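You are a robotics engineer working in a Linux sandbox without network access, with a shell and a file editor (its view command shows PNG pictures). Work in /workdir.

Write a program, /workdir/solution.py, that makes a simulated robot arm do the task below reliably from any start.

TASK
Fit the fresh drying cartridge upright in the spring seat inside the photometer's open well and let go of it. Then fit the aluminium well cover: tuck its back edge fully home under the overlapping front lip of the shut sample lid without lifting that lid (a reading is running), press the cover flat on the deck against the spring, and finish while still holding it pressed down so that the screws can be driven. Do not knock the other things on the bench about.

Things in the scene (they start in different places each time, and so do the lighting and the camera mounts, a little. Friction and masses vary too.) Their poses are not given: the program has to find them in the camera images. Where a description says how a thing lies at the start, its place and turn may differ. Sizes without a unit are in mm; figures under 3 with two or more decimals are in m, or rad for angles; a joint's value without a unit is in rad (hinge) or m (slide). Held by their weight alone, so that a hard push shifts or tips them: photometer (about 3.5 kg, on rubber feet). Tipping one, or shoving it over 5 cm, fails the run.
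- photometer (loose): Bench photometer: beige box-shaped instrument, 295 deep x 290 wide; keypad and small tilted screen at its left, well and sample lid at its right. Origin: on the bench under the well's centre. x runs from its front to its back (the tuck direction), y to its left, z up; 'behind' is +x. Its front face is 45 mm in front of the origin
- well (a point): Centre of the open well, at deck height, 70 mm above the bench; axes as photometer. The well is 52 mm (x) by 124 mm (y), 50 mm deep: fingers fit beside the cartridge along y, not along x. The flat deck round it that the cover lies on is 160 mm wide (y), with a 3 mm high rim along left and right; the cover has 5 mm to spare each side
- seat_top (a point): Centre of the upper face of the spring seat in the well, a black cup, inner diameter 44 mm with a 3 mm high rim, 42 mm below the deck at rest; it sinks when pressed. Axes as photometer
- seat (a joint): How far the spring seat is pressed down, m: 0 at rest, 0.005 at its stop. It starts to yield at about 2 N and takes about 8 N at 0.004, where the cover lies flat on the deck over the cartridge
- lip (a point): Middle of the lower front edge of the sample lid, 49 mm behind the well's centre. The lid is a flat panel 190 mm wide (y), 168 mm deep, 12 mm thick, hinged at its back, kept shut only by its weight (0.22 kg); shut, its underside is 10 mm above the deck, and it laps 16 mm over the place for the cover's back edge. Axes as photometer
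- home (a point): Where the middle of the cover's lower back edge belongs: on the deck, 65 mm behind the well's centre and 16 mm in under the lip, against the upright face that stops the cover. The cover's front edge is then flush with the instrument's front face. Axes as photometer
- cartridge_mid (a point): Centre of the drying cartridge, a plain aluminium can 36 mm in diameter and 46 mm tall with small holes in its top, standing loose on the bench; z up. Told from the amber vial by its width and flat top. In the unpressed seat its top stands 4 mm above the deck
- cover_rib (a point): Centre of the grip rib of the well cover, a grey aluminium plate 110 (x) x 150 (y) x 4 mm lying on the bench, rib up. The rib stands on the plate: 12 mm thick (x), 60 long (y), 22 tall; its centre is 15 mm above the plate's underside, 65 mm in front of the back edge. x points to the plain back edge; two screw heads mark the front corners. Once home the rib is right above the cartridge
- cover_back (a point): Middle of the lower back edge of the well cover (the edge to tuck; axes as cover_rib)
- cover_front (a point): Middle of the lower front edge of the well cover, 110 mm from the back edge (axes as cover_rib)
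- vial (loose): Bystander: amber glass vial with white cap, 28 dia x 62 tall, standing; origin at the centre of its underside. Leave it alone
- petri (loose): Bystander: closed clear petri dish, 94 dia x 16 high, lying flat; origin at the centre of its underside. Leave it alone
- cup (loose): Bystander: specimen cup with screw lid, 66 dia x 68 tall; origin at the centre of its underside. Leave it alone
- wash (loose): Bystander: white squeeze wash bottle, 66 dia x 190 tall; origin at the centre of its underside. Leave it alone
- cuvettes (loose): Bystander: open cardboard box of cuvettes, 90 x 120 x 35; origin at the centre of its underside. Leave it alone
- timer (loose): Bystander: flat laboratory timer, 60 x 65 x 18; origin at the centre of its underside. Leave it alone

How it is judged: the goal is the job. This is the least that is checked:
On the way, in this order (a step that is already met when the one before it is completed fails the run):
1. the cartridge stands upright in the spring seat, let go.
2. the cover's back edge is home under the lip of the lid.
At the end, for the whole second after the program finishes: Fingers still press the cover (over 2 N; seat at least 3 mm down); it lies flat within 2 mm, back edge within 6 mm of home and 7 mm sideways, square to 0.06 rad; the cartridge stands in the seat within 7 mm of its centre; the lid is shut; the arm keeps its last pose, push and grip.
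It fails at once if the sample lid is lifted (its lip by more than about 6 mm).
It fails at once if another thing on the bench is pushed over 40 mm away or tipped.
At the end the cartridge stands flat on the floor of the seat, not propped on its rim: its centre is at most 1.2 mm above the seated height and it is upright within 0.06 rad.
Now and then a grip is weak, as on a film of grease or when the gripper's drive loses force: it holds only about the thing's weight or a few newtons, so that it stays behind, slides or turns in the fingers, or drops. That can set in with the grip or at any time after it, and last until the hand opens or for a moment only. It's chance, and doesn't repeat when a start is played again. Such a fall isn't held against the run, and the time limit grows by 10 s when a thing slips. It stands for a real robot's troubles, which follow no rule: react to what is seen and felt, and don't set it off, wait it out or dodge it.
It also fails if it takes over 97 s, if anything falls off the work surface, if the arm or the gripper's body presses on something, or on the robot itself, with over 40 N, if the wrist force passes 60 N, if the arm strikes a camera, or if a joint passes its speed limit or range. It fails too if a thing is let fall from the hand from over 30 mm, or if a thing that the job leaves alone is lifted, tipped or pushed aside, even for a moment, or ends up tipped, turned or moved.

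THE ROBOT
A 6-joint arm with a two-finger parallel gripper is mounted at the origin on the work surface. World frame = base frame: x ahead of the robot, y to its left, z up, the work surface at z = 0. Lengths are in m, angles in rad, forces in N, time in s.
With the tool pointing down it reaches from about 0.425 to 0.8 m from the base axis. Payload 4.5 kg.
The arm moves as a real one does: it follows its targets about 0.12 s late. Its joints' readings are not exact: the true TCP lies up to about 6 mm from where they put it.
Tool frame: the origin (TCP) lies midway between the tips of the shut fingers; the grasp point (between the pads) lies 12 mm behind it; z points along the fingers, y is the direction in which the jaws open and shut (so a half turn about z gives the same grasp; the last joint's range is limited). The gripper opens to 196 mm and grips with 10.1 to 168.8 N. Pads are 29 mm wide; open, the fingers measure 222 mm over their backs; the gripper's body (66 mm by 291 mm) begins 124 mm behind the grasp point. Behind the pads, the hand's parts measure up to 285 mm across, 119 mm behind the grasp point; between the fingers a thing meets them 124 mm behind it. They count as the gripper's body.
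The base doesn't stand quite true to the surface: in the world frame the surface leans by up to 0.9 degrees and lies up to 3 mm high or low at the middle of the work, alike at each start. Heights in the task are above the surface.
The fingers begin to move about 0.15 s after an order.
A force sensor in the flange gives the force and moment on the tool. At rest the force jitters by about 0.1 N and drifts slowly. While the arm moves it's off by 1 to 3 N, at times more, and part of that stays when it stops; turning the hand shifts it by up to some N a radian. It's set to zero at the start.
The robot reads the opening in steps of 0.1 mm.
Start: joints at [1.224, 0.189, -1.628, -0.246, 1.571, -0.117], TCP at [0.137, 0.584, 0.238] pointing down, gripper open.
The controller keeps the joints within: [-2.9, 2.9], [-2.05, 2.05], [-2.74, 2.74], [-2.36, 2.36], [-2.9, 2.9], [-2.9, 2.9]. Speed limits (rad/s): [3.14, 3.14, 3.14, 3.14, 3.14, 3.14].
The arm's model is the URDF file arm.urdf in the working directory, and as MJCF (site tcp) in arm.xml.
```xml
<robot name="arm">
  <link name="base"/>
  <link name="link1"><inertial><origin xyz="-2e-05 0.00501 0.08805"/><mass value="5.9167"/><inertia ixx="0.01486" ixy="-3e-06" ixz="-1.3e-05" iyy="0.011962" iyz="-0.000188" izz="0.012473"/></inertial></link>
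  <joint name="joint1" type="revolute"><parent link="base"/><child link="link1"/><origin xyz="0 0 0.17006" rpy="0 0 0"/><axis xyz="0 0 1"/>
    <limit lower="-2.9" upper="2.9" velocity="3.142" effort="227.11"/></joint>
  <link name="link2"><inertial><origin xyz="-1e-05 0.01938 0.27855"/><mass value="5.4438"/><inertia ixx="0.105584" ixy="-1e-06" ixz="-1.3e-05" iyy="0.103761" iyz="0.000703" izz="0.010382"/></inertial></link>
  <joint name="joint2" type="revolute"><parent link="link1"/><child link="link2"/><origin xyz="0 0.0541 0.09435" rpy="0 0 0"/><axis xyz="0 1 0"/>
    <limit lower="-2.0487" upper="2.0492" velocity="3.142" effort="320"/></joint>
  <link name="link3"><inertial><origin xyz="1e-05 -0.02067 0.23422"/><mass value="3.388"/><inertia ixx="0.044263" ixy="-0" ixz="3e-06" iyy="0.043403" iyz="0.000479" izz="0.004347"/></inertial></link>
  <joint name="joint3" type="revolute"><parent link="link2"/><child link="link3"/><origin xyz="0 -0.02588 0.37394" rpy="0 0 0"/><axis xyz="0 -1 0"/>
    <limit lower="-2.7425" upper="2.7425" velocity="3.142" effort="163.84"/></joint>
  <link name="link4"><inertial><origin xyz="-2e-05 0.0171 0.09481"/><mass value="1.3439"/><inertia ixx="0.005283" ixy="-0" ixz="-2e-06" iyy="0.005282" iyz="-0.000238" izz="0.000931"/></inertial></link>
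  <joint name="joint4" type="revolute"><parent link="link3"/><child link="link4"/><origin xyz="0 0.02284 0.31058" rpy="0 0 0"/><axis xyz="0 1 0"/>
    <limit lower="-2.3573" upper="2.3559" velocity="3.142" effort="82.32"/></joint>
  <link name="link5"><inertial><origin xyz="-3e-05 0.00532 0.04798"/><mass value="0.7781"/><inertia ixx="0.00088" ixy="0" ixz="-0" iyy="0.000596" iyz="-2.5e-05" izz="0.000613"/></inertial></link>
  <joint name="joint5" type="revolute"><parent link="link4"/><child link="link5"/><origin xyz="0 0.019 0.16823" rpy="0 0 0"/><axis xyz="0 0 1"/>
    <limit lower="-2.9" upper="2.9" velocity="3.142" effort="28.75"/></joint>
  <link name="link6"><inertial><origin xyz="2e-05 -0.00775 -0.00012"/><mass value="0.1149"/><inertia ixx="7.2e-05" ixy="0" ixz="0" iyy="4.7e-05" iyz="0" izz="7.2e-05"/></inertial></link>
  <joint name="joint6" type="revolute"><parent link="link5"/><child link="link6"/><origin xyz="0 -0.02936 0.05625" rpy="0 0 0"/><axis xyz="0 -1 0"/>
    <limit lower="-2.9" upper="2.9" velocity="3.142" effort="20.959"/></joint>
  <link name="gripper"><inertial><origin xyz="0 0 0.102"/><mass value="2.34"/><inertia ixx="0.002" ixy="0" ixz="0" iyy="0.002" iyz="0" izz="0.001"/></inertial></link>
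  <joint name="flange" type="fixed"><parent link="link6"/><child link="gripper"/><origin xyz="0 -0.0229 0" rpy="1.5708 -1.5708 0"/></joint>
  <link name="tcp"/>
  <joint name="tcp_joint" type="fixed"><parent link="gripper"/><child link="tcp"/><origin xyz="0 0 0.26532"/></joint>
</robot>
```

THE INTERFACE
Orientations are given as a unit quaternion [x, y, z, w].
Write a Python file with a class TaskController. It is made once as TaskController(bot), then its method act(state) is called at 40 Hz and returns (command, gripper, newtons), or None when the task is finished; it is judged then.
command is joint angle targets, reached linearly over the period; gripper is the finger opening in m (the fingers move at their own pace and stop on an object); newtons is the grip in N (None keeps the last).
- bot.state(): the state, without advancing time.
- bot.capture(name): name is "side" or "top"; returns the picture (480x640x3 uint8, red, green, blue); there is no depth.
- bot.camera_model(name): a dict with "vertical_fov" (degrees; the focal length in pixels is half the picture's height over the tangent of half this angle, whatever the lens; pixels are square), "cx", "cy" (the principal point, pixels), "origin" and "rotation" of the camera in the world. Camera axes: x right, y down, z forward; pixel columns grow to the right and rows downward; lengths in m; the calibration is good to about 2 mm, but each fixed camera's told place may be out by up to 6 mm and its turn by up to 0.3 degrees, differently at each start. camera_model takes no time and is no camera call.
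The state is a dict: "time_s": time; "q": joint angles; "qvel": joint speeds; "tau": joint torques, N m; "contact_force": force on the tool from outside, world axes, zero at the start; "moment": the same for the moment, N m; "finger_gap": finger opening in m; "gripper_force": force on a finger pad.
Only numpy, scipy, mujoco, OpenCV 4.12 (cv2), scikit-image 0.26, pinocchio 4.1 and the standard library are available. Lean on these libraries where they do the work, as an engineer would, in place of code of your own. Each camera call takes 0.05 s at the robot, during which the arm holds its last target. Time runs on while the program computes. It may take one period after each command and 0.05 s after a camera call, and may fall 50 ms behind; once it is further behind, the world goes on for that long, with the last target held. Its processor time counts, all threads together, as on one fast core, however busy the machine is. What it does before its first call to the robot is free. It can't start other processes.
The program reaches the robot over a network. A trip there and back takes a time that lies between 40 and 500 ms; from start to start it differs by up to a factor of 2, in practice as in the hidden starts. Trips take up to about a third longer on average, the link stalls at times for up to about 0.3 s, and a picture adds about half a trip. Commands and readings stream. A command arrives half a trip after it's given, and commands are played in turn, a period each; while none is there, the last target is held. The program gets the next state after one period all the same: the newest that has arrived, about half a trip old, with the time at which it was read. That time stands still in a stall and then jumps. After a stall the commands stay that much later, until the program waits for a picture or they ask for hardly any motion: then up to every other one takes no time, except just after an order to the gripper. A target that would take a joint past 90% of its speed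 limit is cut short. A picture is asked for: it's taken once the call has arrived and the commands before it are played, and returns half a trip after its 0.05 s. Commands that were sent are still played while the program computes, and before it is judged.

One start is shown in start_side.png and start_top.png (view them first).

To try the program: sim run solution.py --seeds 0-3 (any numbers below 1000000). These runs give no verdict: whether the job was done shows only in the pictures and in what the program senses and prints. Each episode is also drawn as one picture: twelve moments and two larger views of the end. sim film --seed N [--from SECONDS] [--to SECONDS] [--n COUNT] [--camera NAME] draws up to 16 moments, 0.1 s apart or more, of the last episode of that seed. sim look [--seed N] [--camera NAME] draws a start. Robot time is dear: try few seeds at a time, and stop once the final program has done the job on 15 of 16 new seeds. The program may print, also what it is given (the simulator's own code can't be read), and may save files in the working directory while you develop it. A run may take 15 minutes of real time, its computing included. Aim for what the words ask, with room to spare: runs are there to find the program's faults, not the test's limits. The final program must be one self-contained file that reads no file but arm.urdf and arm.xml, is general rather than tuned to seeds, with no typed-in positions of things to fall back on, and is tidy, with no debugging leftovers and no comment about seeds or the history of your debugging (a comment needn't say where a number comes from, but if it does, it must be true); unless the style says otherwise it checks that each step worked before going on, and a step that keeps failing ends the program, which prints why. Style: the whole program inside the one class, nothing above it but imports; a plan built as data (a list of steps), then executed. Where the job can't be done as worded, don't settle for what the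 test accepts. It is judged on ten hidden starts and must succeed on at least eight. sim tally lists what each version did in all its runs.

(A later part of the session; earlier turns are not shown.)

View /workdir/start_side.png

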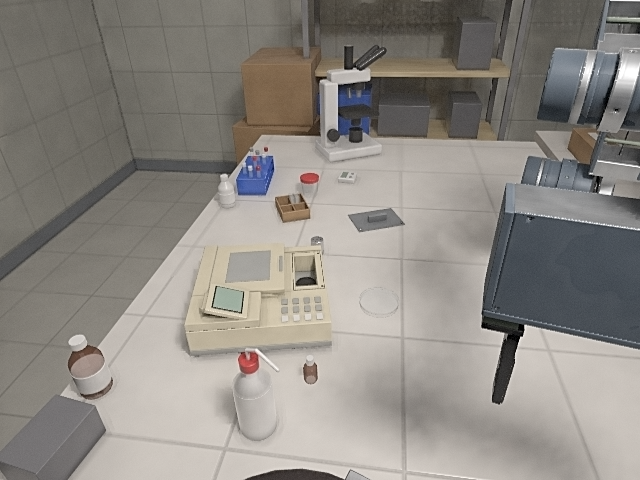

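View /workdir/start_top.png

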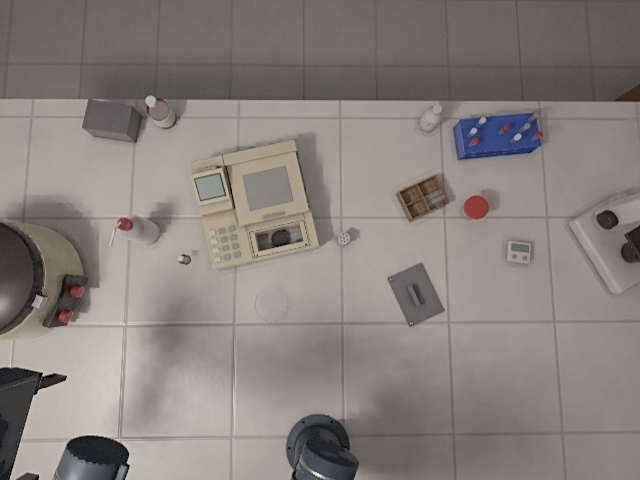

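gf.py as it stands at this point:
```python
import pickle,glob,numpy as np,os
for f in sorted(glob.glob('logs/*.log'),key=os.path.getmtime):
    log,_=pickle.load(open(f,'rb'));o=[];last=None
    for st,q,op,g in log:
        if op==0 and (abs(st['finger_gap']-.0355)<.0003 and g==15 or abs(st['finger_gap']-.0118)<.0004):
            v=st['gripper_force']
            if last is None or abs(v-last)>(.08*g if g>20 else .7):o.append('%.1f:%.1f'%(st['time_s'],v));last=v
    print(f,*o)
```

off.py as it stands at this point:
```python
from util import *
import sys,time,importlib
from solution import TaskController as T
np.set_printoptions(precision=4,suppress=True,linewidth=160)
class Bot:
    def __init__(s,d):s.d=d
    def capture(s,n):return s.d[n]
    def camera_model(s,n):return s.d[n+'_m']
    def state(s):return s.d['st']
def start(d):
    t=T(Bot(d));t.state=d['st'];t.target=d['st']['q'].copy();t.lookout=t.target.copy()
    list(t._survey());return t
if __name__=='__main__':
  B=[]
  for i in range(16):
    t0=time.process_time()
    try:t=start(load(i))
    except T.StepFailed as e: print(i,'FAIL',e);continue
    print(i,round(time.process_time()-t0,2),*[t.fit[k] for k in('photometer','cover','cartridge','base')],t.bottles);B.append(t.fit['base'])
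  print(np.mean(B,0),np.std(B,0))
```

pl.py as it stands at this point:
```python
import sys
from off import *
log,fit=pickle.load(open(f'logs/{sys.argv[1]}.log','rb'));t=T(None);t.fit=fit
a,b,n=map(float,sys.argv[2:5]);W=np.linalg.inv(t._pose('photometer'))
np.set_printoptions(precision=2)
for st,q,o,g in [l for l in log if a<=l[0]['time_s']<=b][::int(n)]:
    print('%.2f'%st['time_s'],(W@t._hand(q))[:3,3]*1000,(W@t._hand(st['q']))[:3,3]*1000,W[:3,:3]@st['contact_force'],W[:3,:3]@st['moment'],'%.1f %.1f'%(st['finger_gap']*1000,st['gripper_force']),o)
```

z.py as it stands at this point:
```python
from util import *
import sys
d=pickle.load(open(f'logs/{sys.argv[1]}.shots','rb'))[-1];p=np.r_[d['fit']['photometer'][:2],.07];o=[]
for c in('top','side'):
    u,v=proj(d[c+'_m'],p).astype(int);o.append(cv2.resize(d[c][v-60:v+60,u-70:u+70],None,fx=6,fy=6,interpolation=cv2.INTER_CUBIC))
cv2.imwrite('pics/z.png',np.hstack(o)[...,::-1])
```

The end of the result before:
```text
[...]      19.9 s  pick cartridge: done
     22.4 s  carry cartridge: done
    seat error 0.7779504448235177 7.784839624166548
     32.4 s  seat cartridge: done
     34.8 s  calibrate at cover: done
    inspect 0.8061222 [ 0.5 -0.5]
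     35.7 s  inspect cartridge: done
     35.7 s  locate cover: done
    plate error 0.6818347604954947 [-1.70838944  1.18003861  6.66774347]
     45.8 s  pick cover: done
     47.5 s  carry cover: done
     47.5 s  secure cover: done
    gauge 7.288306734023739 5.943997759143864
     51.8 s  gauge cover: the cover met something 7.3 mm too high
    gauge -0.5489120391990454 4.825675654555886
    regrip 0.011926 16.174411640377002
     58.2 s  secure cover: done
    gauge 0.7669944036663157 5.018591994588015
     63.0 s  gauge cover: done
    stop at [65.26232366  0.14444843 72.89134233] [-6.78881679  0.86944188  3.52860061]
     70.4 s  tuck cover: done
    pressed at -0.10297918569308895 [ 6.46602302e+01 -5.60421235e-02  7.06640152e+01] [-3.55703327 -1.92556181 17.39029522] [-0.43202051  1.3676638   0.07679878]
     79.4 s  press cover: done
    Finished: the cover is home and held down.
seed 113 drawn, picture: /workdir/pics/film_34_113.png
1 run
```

```bash
cd /workdir; python gf.py | tail -1; sim run dev.py --seeds 114-121 | grep -v -e sight -e ': done' -e printed -e drawn -e 'grasp room' | cut -c1-150; python gf.py | tail -8
```

```text
logs/5819046.log 9.2:15.0 9.4:6.0 18.0:15.0 44.0:40.6 56.9:25.3 58.1:39.8
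seed 114: ran (68.23 s, 1.57 s of it while the program computed)
  peaks (forces smoothed over 0.04 s; joint_speed as a share of its limit): {'wrist_N': 19.43, 'joint_speed': 0.7}
    log 9062993
    holes top 0.707416 0.0
    seat error 0.4787938982470652 7.284559832787475
    inspect 0.6795709 [-1.   0.5]
    plate error 0.8868163764468315 [-1.0410536   0.86168896  6.97851049]
    gauge 0.13964717321195141 5.328723538041621
    stop at [6.57644525e+01 4.69131882e-02 7.20211430e+01] [-8.69694171  0.00902628  4.01231678]
    pressed at 0.4512663585781035 [65.48527012 -0.19538401 70.59091353] [-0.40713492  0.69666307 17.07783325] [-0.01763802  0.64328738 -0.06955467]
    Finished: the cover is home and held down.
seed 115: ran (63.22 s, 1.75 s of it while the program computed)
  peaks (forces smoothed over 0.04 s; joint_speed as a share of its limit): {'wrist_N': 23.3, 'joint_speed': 0.71}
    log 2553423
    holes top 0.7351837 0.0
    seat error 0.48545952791791136 6.700982657704096
    inspect 0.6964489 [ 1.5 -1. ]
    plate error 0.9139078109662259 [-1.02736061  1.00121     5.55525716]
    gauge 0.5327138195210385 4.555664091506688
    stop at [6.54575758e+01 6.52574151e-02 7.26522524e+01] [-7.15255554  0.01260389  3.38422483]
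    pressed at 0.19375719781318523 [ 6.51290471e+01 -3.30259134e-02  7.07264710e+01] [-1.66280792  0.51193326 18.31655142] [-0.32599454  0.82431119 -0
    Finished: the cover is home and held down.
seed 116: ran (63.14 s, 1.98 s of it while the program computed)
  peaks (forces smoothed over 0.04 s; joint_speed as a share of its limit): {'wrist_N': 21.42, 'joint_speed': 0.7}
    log 8912275
    holes top 0.6769425 0.0
    seat error 1.0289268566324865 6.009319735405533
    inspect 0.7114987 [-5.00000000e-01  2.77555756e-14]
    plate error -0.27187541358807044 [-1.76604904  1.54960202  6.03925259]
    gauge -0.4754849824116919 5.180667571347996
    stop at [ 6.43406706e+01 -8.07269070e-03  7.17438975e+01] [-8.83752658 -1.63447422  5.08862995]
    pressed at 0.4919512613369287 [ 6.37357415e+01 -1.33672755e-02  7.00164663e+01] [-2.65408386  0.56307995 18.24680674] [0.33391746 1.29577998 0.039
    Finished: the cover is home and held down.
seed 117: ran (68.03 s, 1.75 s of it while the program computed)
  peaks (forces smoothed over 0.04 s; joint_speed as a share of its limit): {'wrist_N': 20.44, 'joint_speed': 0.7}
    log 7557697
    holes top 0.7601132 0.0
    seat error 2.6051211579995806 6.740776833390415
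    top error 0.8575021585423698 5.282976041746801
    inspect 0.68071747 [-3.  1.]
    plate error 0.30782080778029347 [-1.46011077  1.45789911  6.70352063]
    gauge 0.1600691589856429 4.393169725173811
    stop at [ 6.44993926e+01 -2.49709717e-03  7.23991021e+01] [-7.50748038  1.20593324  4.1753481 ]
    pressed at 0.23750699318729473 [ 6.39178253e+01 -4.37757973e-02  7.03975762e+01] [-1.69894689  1.65667989 18.17156658] [ 0.09465498  1.08217292 -0
    Finished: the cover is home and held down.
seed 118: ran (64.19 s, 1.26 s of it while the program computed)
  peaks (forces smoothed over 0.04 s; joint_speed as a share of its limit): {'wrist_N': 24.19, 'joint_speed': 0.71}
    log 3436558
    holes top 0.7577826 0.0
    seat error 0.9855874172679802 6.867125628054144
    inspect 0.7377628 [ 0.5 -0.5]
    plate error 0.6807840366072089 [-2.36427928  1.41584636  7.47095704]
    gauge 0.37486631292397987 5.091801086000434
    stop at [6.52775299e+01 3.06328851e-02 7.25857543e+01] [-13.10065154   1.85114746  10.2580358 ]
    pressed at 0.34572430570944945 [ 6.45710911e+01 -4.67769256e-03  7.07205906e+01] [-1.22976296  0.02811245 15.66318209] [ 0.03791869  0.61478527 -0
    Finished: the cover is home and held down.
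seed 119: ran (66.44 s, 1.43 s of it while the program computed)
  peaks (forces smoothed over 0.04 s; joint_speed as a share of its limit): {'wrist_N': 25.91, 'joint_speed': 0.71}
    log 8129694
    holes top 0.7910738 0.0
    seat error 1.1205366339094789 7.337187045936964
    inspect 0.7601978 [0.00000000e+00 2.77555756e-14]
    plate error -0.14522099871371041 [-1.57001593  0.97029785  7.57209753]
    gauge -0.09510001622350939 5.552619976259348
    stop at [64.93795849  0.11391128 72.06971268] [-8.10811779  4.15850647  4.89626134]
    pressed at 0.05793210844047547 [64.27515809 -0.08333988 69.96283209] [-1.8441067  -1.11504307 16.91469875] [-0.45997785  0.76840757  0.06953113]
    Finished: the cover is home and held down.
seed 120: ran (75.87 s, 1.36 s of it while the program computed)
  peaks (forces smoothed over 0.04 s; joint_speed as a share of its limit): {'wrist_N': 21.62, 'joint_speed': 0.89}
    log 5910355
    holes top 0.75132674 0.0
    seat error -3.9880648508659466 0.0
    top error -0.5500511455938384 4.792313135943776
    inspect 0.6591184 [-5.00000000e-01  2.77555756e-14]
    plate error -0.5531214668909523 [-1.13702863  0.47927008  7.02975888]
    gauge -0.7768851701026314 5.403455137540144
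    stop at [6.48659877e+01 5.46333862e-02 7.12772235e+01] [-7.19848155 -0.21085842  3.32627108]
    pressed at 0.36280900064182553 [64.43375366 -0.07796673 69.58592383] [-1.59101439  1.30117433 18.39925978] [0.63014325 1.22382375 0.13280509]
    Finished: the cover is home and held down.
seed 121: ran (63.21 s, 1.58 s of it while the program computed)
  peaks (forces smoothed over 0.04 s; joint_speed as a share of its limit): {'wrist_N': 20.59, 'joint_speed': 0.7}
    log 4192418
    holes top 0.77270144 0.0
    seat error 0.9039864451992757 7.1028664471452
    inspect 0.73620135 [1.50000000e+00 2.77555756e-14]
    plate error 0.7420694047482363 [-1.54034955  1.67773893  7.31513646]
    gauge 0.47898267659643445 4.776768226964562
    stop at [65.26667273  0.09778559 72.64087979] [-7.58681678  1.12512847  5.01801798]
    pressed at 0.022049460686318634 [ 6.46445391e+01 -6.19421914e-02  7.05010321e+01] [-1.26955704  0.6828651  17.33415956] [-0.1469028   0.76425774 -
    Finished: the cover is home and held down.
8 run
logs/2553423.log 9.6:15.0 35.2:43.6
logs/8912275.log 9.8:15.0 36.2:40.4
logs/7557697.log 10.5:15.0 25.3:0.0 40.6:12.9 40.7:44.7 41.2:41.2
logs/9062993.log 11.4:15.0 37.5:44.0
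logs/3436558.log 9.9:15.0 36.9:44.8 47.6:41.5 59.2:44.7
logs/8129694.log 10.6:16.1 10.6:15.0 37.1:43.3
logs/4192418.log 9.8:19.1 9.8:15.0 35.1:11.0 35.1:42.3
logs/5910355.log 9.7:16.1 9.8:15.0 26.6:0.0 43.9:46.5 44.6:42.9
```

```bash
cd /workdir; cat > js.py <<'E'
from off import *
for f in('5910355','7557697'):
    log,fit=pickle.load(open(f'logs/{f}.log','rb'));Q=np.array([l[1] for l in log]);v=abs(np.diff(Q,axis=0)).max(1)*40;k=v.argmax();print(f,v[k],log[k][0]['time_s'])
    t=T(None);t.fit=fit;print([ (l[0]['time_s'],t._hand(l[1])[:3,2]) for l in log[400:401]],fit['cartridge'],fit['photometer'],fit['joints'])
E
python js.py; python pl.py 7557697 9.5 12.5 8 | cut -c1-125;  python pl.py 7557697 21 25 8 | cut -c1-125; python z.py 7557697
```

View /workdir/pics/z.png

```text
5910355 6.322764337526019 25.7667
[(13.5333, array([ 0.4344,  0.0328, -0.9001]))] [0.5055 0.3909 0.    ] [ 0.6118 -0.0466  0.0766] [ 0.0055 -0.0008  0.0001 -0.0001  0.0025 -0.0018]
7557697 2.234214720230776 30.95
[(13.6167, array([-0.0001,  0.0005, -1.    ]))] [0.5297 0.4728 0.    ] [ 0.5741 -0.0266 -0.0688] [ 0.0026 -0.002  -0.0003  0.0012  0.001  -0.0028]
9.52 [-78.6  495.45  35.68] [-78.05 495.26  87.86] [0.63 0.67 0.64] [-0.06 -0.02  0.01] 54.0 0.0 0.054
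9.72 [-78.6  495.45  22.81] [-78.13 494.87  58.91] [-0.01 -0.61 -0.17] [-0.04 -0.02 -0.01] 54.0 0.0 0.054
9.91 [-78.6  495.45  20.84] [-78.36 494.76  35.58] [ 0.33  0.42 -0.12] [-0.04 -0.03  0.01] 54.0 0.0 0.054
10.10 [-78.6  495.45  20.84] [-78.54 495.13  23.42] [ 0.2   0.42 -0.46] [-0.04 -0.02 -0.01] 54.0 0.0 0.0
10.32 [-78.6  495.45  20.84] [-77.77 495.93  22.15] [-1.03 -1.21  5.7 ] [-0.39 -0.45 -0.18] 54.0 0.0 0.0
10.53 [-78.6  495.45  20.84] [-77.77 495.97  22.13] [1.1  1.63 4.42] [ 0.15 -0.23 -0.  ] 35.5 15.0 0.0
10.72 [-78.6  495.45  20.88] [-77.77 495.97  22.12] [ 0.96 -0.41  5.36] [-0.14 -0.27 -0.01] 35.5 15.0 0.0
10.91 [-78.6  495.45  24.4 ] [-77.77 495.97  22.12] [ 0.71 -0.19  5.42] [-0.14 -0.24 -0.02] 35.5 15.0 0.0
11.12 [-78.6  495.45  37.29] [-77.77 495.97  22.12] [ 0.81 -0.11  5.98] [-0.08 -0.31 -0.01] 35.5 15.0 0.0
11.32 [-78.6  495.45  59.03] [-79.81 494.51  24.35] [-0.14  0.37 -2.47] [-0.05  0.02  0.  ] 35.5 15.0 0.0
11.51 [-78.6  495.45  84.54] [-79.23 495.27  38.59] [ 0.6   0.47 -1.8 ] [-0.05 -0.01  0.  ] 35.5 15.0 0.0
11.72 [-78.6  495.45 107.09] [-78.95 495.99  62.6 ] [ 0.89  0.6  -2.36] [-0.03 -0.01  0.01] 35.5 15.0 0.0
11.90 [-78.6  495.45 121.23] [-78.98 495.97  83.92] [ 1.61 -0.17 -0.83] [-0.03 -0.01 -0.01] 35.5 15.0 0.0
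12.08 [-78.6  495.45 125.72] [-78.84 496.02 104.92] [-0.18  0.56 -1.16] [-0.04  0.    0.01] 35.5 15.0 0.0
12.31 [-78.6  495.45 125.84] [-78.68 495.7  121.03] [ 0.07  0.41 -0.43] [-0.03 -0.01 -0.  ] 35.5 15.0 0.0
12.50 [-77.46 493.69 126.2 ] [-78.7  495.51 125.31] [ 0.6   0.56 -1.24] [-0.04 -0.01  0.01] 35.5 15.0 0.0
21.05 [-0.08  0.03 57.27] [-0.07  0.03 59.93] [-7.97 -1.05 -0.18] [ 0.01 -0.25 -0.03] 35.5 15.0 0.0
21.23 [-0.08  0.03 55.86] [-0.08  0.03 58.97] [-7.72 -1.44 -0.36] [ 0.01 -0.24 -0.04] 35.5 15.0 0.0
21.44 [-0.08  0.03 54.46] [-0.07  0.03 57.59] [-7.75 -1.54 -0.29] [ 0.01 -0.24 -0.04] 35.5 15.0 0.0
21.62 [-0.08  0.03 53.06] [-0.08  0.03 56.36] [-7.91 -1.44 -0.09] [ 0.   -0.23 -0.03] 35.5 15.0 0.0
21.82 [-0.08  0.03 51.66] [-0.08  0.03 54.96] [-7.39 -1.17 -0.87] [ 0.01 -0.22 -0.03] 35.5 15.0 0.0
22.02 [-0.08  0.03 50.25] [-0.08  0.03 53.56] [-7.46 -1.49 -0.51] [ 0.01 -0.25 -0.02] 35.5 15.0 0.0
22.21 [-0.08  0.03 48.85] [-0.08  0.03 52.21] [-7.49 -1.23 -0.72] [ 0.01 -0.24 -0.03] 35.5 15.0 0.0
22.44 [-0.08  0.03 47.45] [ 0.2   0.   50.87] [-8.11 -1.08  1.85] [ 0.01 -0.08 -0.02] 35.5 15.0 0.0
22.65 [-0.08  0.03 47.45] [ 0.25  0.   49.49] [-8.95 -0.35  4.17] [ 0.02  0.07 -0.04] 35.5 15.0 0.0
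22.84 [-0.08  0.03 47.45] [ 0.25  0.   48.17] [-9.08 -1.05  5.53] [ 0.05  0.21 -0.04] 35.5 15.0 0.0
23.02 [-0.08  0.03 47.45] [ 0.3  -0.   47.87] [-9.47 -0.94  6.81] [ 0.05  0.29 -0.02] 35.5 15.0 0.0
23.24 [-0.08  0.03 48.94] [ 0.3   0.   47.86] [-9.39 -1.19  6.6 ] [ 0.07  0.3  -0.03] 35.5 15.0 0.0
23.45 [-0.08  0.03 50.43] [ 0.3   0.   47.86] [-9.34 -1.07  6.49] [ 0.07  0.29 -0.04] 35.5 15.0 0.052
23.61 [-0.08  0.03 50.43] [ 0.07  0.01 48.54] [-6.26 -1.36  5.34] [-0.04 -0.64 -0.04] 35.5 15.0 0.052
23.82 [-0.08  0.03 50.43] [-0.6   0.07 49.36] [-7.26 -1.51  0.43] [ 0.02 -0.24 -0.04] 39.0 0.0 0.052
24.05 [-0.08  0.03 61.34] [-0.71  0.08 49.64] [-7.59 -1.42  0.4 ] [ 0.03 -0.24 -0.03] 51.9 0.0 0.052
24.23 [-0.08  0.03 82.83] [-0.46  0.06 50.34] [-7.24 -1.23 -0.53] [ 0.02 -0.24 -0.04] 52.0 0.0 0.052
24.44 [-0.08  0.03 85.03] [-0.39  0.18 64.13] [-6.74 -2.2  -2.05] [ 0.03 -0.24 -0.03] 52.0 0.0 0.052
24.65 [-0.08  0.03 85.82] [ 0.5   0.26 83.29] [-7.33 -1.51  1.89] [ 0.02 -0.24 -0.03] 52.0 0.0 0.052
24.85 [-0.08  0.03 85.82] [-0.28  0.36 85.06] [-7.28 -1.71 -0.46] [ 0.02 -0.24 -0.03] 52.0 0.0 0.0
```

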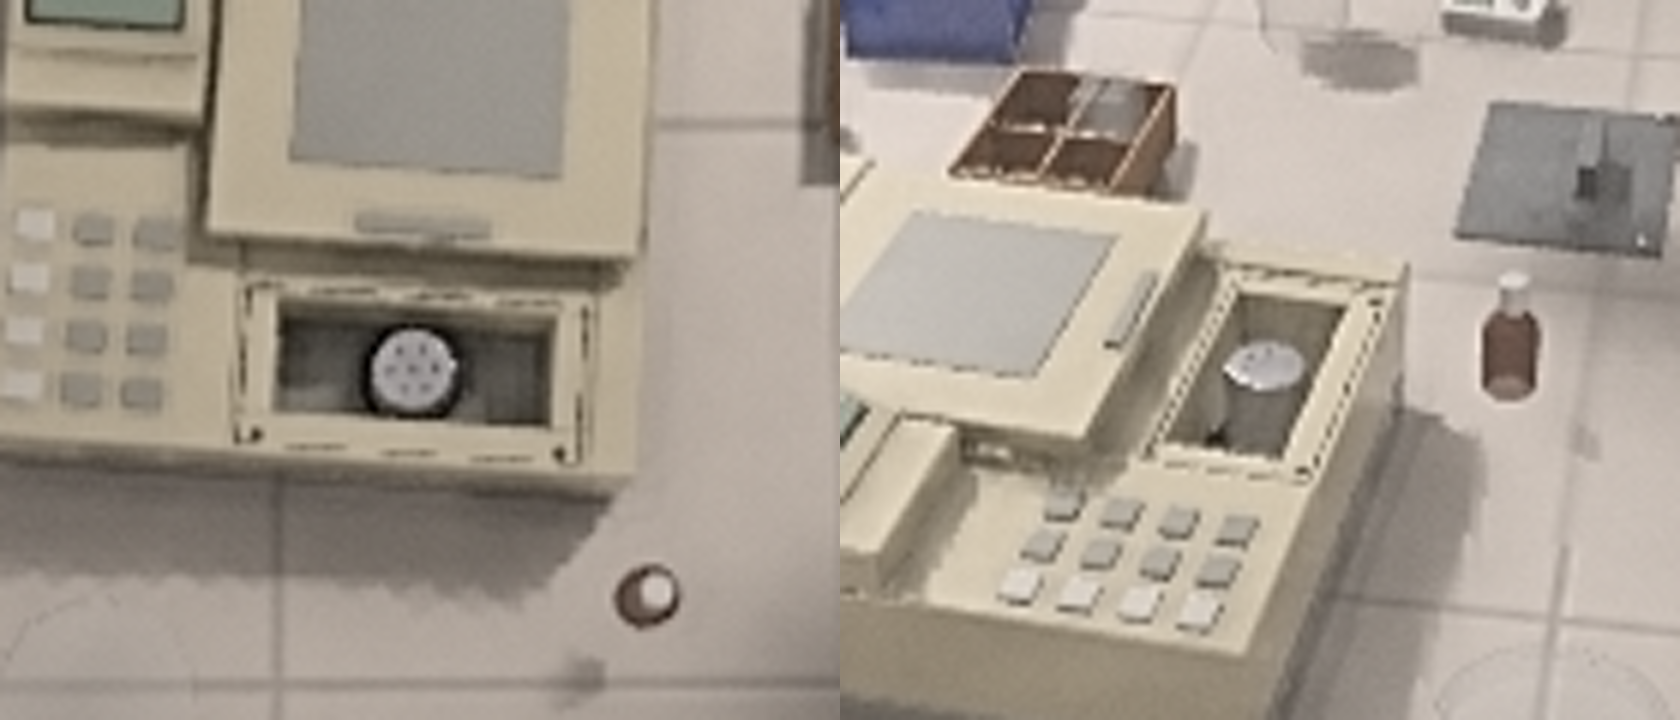

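```bash
cd /workdir; cat > z2.py <<'E'
from off import *
S=pickle.load(open('logs/7557697.shots','rb'));t=start(S[0]);print(t.bottles)
cv2.imwrite('pics/z.png',cv2.resize(np.vstack([np.hstack([S[k]['top'][100:400,:320],S[k]['side'][180:,100:420]]) for k in(0,-1)]),None,fx=2,fy=2)[...,::-1])
E
python z2.py; sim film --seed 117 --from 9.5 --to 12 --n 6 --camera side
```

View /workdir/pics/z.png

```text
holes top 0.7601132 0.0
[]
picture: /workdir/pics/part_0_117.png
```

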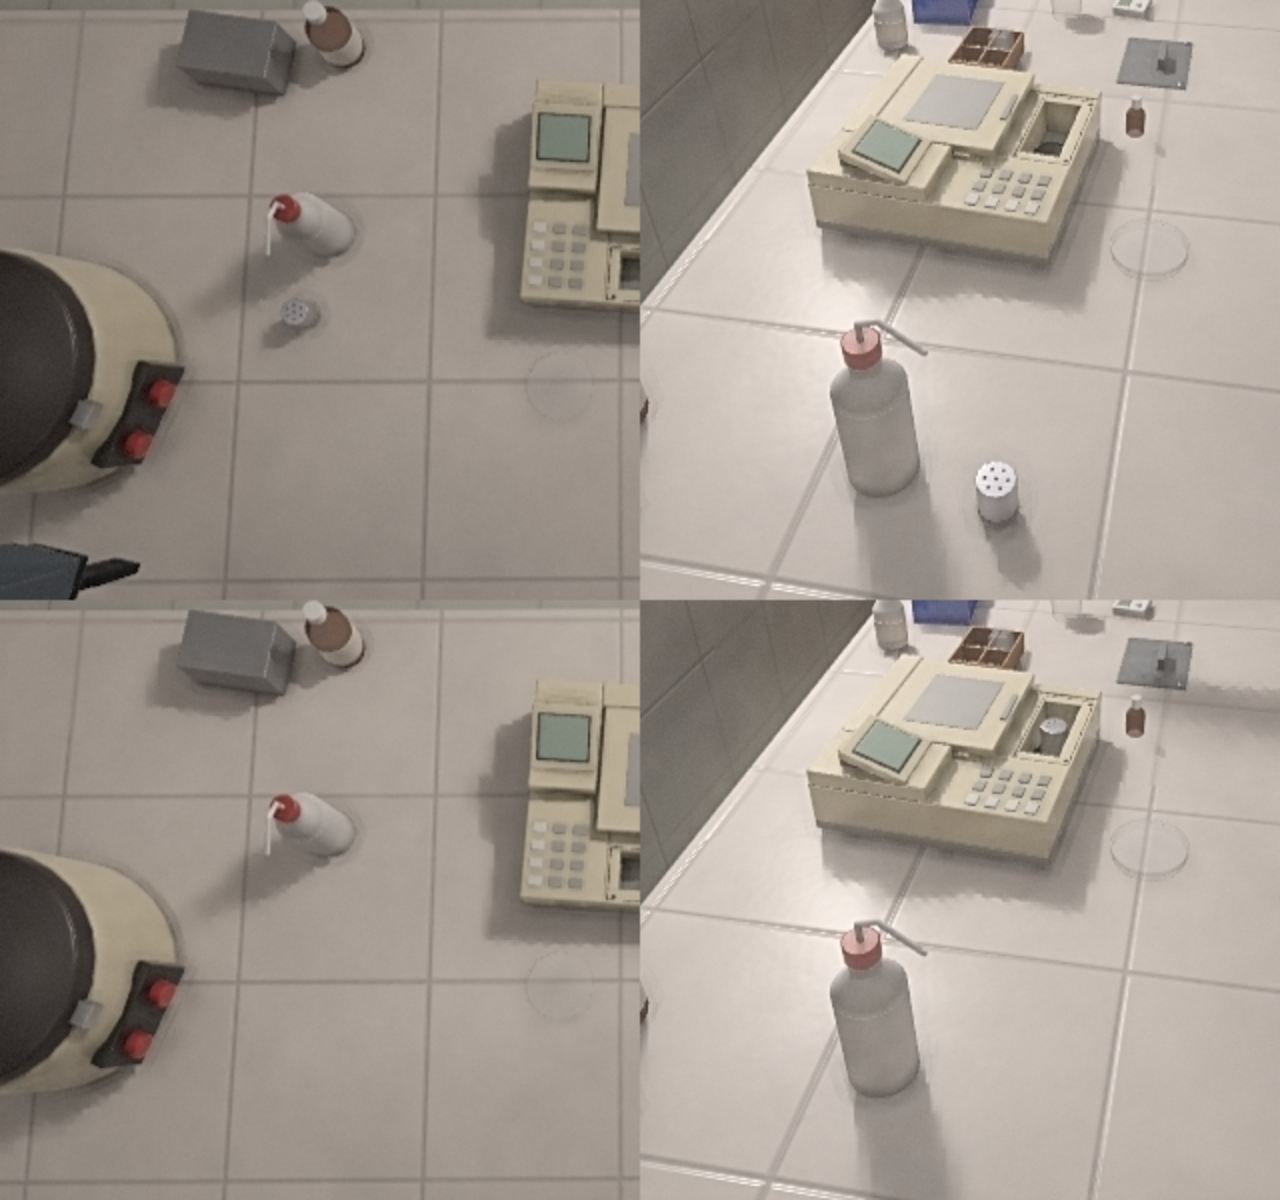

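```bash
cd /workdir; cat > bt.py <<'E'
from off import *
import glob,io,contextlib
D=[load(i) for i in range(16)]+[pickle.load(open(f,'rb'))[0] for f in sorted(glob.glob('logs/*.shots'))]
for k,d in enumerate(D):
    with contextlib.redirect_stdout(io.StringIO()): t=start(d)
    redness={}
    for name, picture in t.pictures.items():
        red, green, blue = cv2.split(cv2.blur(picture["colour"], (3, 3)))
        tint = (red - np.maximum(green, blue)) / (red + green + 20)
        redness[name] = tint - np.median(tint[::8, ::8])
    view, x, y = t._plan_view(redness["top"], (0.55, 0), (0.3, 0.62), t.CAP_HEIGHT, 0.003)
    beside = cv2.dilate(redness["side"], np.ones((13, 13)))
    n, labels = cv2.connectedComponents((view > 0.035).astype(np.uint8));o=[]
    for l in range(1,n):
        b=labels==l;P=np.c_[x[b],y[b],np.full(b.sum(),t.CAP_HEIGHT)]
        if len(P)>30:
            sv=np.median(t._sample(beside,t._project('side',P)))
            if sv>.03:o.append('(%.2f %.2f n%d t%.2f s%.2f)'%(*P.mean(0)[:2],len(P),view[b].max(),sv))
    print(k,len(t.bottles),*o)
E
OMP_NUM_THREADS=1 python bt.py
```

```text
0 1 (0.55 0.52 n153 t0.33 s0.35) (0.81 -0.57 n45 t0.25 s0.11)
1 1 (0.62 0.48 n158 t0.36 s0.37) (0.81 -0.58 n45 t0.26 s0.11)
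2 1 (0.60 0.49 n118 t0.22 s0.36) (0.81 -0.58 n43 t0.24 s0.09)
3 1 (0.57 0.44 n143 t0.26 s0.34) (0.82 -0.59 n44 t0.24 s0.08)
4 1 (0.61 0.45 n157 t0.33 s0.26) (0.81 -0.58 n39 t0.23 s0.09)
5 1 (0.62 0.48 n152 t0.34 s0.38) (0.81 -0.58 n47 t0.27 s0.09)
6 1 (0.55 0.50 n158 t0.31 s0.35) (0.81 -0.58 n39 t0.24 s0.10)
7 1 (0.59 0.47 n158 t0.33 s0.36) (0.82 -0.58 n40 t0.27 s0.08)
8 1 (0.59 0.44 n167 t0.33 s0.29) (0.81 -0.58 n42 t0.25 s0.10)
9 1 (0.62 0.51 n154 t0.32 s0.28) (0.81 -0.57 n42 t0.27 s0.09)
10 1 (0.59 0.49 n152 t0.29 s0.16) (0.67 -0.28 n993 t0.14 s0.06) (0.81 -0.57 n40 t0.27 s0.09)
11 1 (0.55 0.46 n155 t0.31 s0.23) (0.81 -0.58 n34 t0.23 s0.09)
12 1 (0.63 0.49 n165 t0.33 s0.30) (0.81 -0.57 n31 t0.18 s0.14)
13 1 (0.58 0.48 n138 t0.17 s0.35) (0.81 -0.58 n44 t0.22 s0.10)
14 1 (0.61 0.45 n156 t0.30 s0.20) (0.82 -0.57 n35 t0.20 s0.09)
15 1 (0.60 0.52 n151 t0.27 s0.18)
16 1 (0.52 0.49 n163 t0.35 s0.31) (0.82 -0.58 n35 t0.25 s0.09)
17 1 (0.63 0.45 n161 t0.33 s0.33) (0.81 -0.57 n36 t0.23 s0.11)
18 1 (0.60 0.49 n118 t0.22 s0.36) (0.81 -0.58 n43 t0.24 s0.09)
19 1 (0.59 0.42 n132 t0.21 s0.27) (0.81 -0.59 n31 t0.25 s0.07)
20 1 (0.62 0.50 n154 t0.31 s0.16)
21 1 (0.59 0.47 n161 t0.33 s0.33) (0.82 -0.58 n37 t0.24 s0.08)
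22 1 (0.58 0.45 n157 t0.34 s0.38) (0.81 -0.58 n47 t0.26 s0.09)
23 1 (0.62 0.44 n168 t0.35 s0.32) (0.81 -0.58 n39 t0.23 s0.13)
24 1 (0.55 0.51 n167 t0.36 s0.36) (0.81 -0.57 n44 t0.25 s0.09)
25 1 (0.60 0.46 n148 t0.27 s0.33) (0.68 -0.28 n1021 t0.17 s0.12) (0.81 -0.58 n40 t0.25 s0.10)
26 1 (0.59 0.49 n147 t0.29 s0.38) (0.81 -0.58 n37 t0.24 s0.08)
27 1 (0.59 0.44 n167 t0.33 s0.29) (0.81 -0.58 n42 t0.25 s0.10)
28 1 (0.62 0.51 n173 t0.35 s0.32) (0.81 -0.58 n38 t0.25 s0.12)
29 1 (0.62 0.44 n171 t0.36 s0.32) (0.81 -0.57 n36 t0.25 s0.11)
30 1 (0.60 0.47 n153 t0.34 s0.24) (0.81 -0.58 n32 t0.18 s0.10)
31 1 (0.61 0.48 n153 t0.29 s0.29) (0.82 -0.58 n40 t0.23 s0.09)
32 2 (0.58 0.43 n153 t0.31 s0.30) (0.65 -0.28 n952 t0.15 s0.32) (0.81 -0.58 n36 t0.23 s0.09)
33 2 (0.62 0.44 n166 t0.32 s0.37) (0.65 -0.25 n989 t0.16 s0.36) (0.81 -0.58 n42 t0.25 s0.10)
34 1 (0.57 0.44 n143 t0.24 s0.36) (0.81 -0.58 n39 t0.19 s0.08)
35 0 (0.64 0.44 n144 t0.30 s0.09)
36 1 (0.59 0.44 n153 t0.24 s0.34) (0.81 -0.57 n42 t0.25 s0.09)
37 1 (0.58 0.50 n155 t0.28 s0.30) (0.69 -0.31 n952 t0.13 s0.04) (0.82 -0.58 n36 t0.22 s0.10)
38 1 (0.59 0.50 n159 t0.28 s0.36) (0.81 -0.57 n42 t0.23 s0.11)
39 1 (0.55 0.45 n133 t0.24 s0.36) (0.81 -0.59 n37 t0.22 s0.08)
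```

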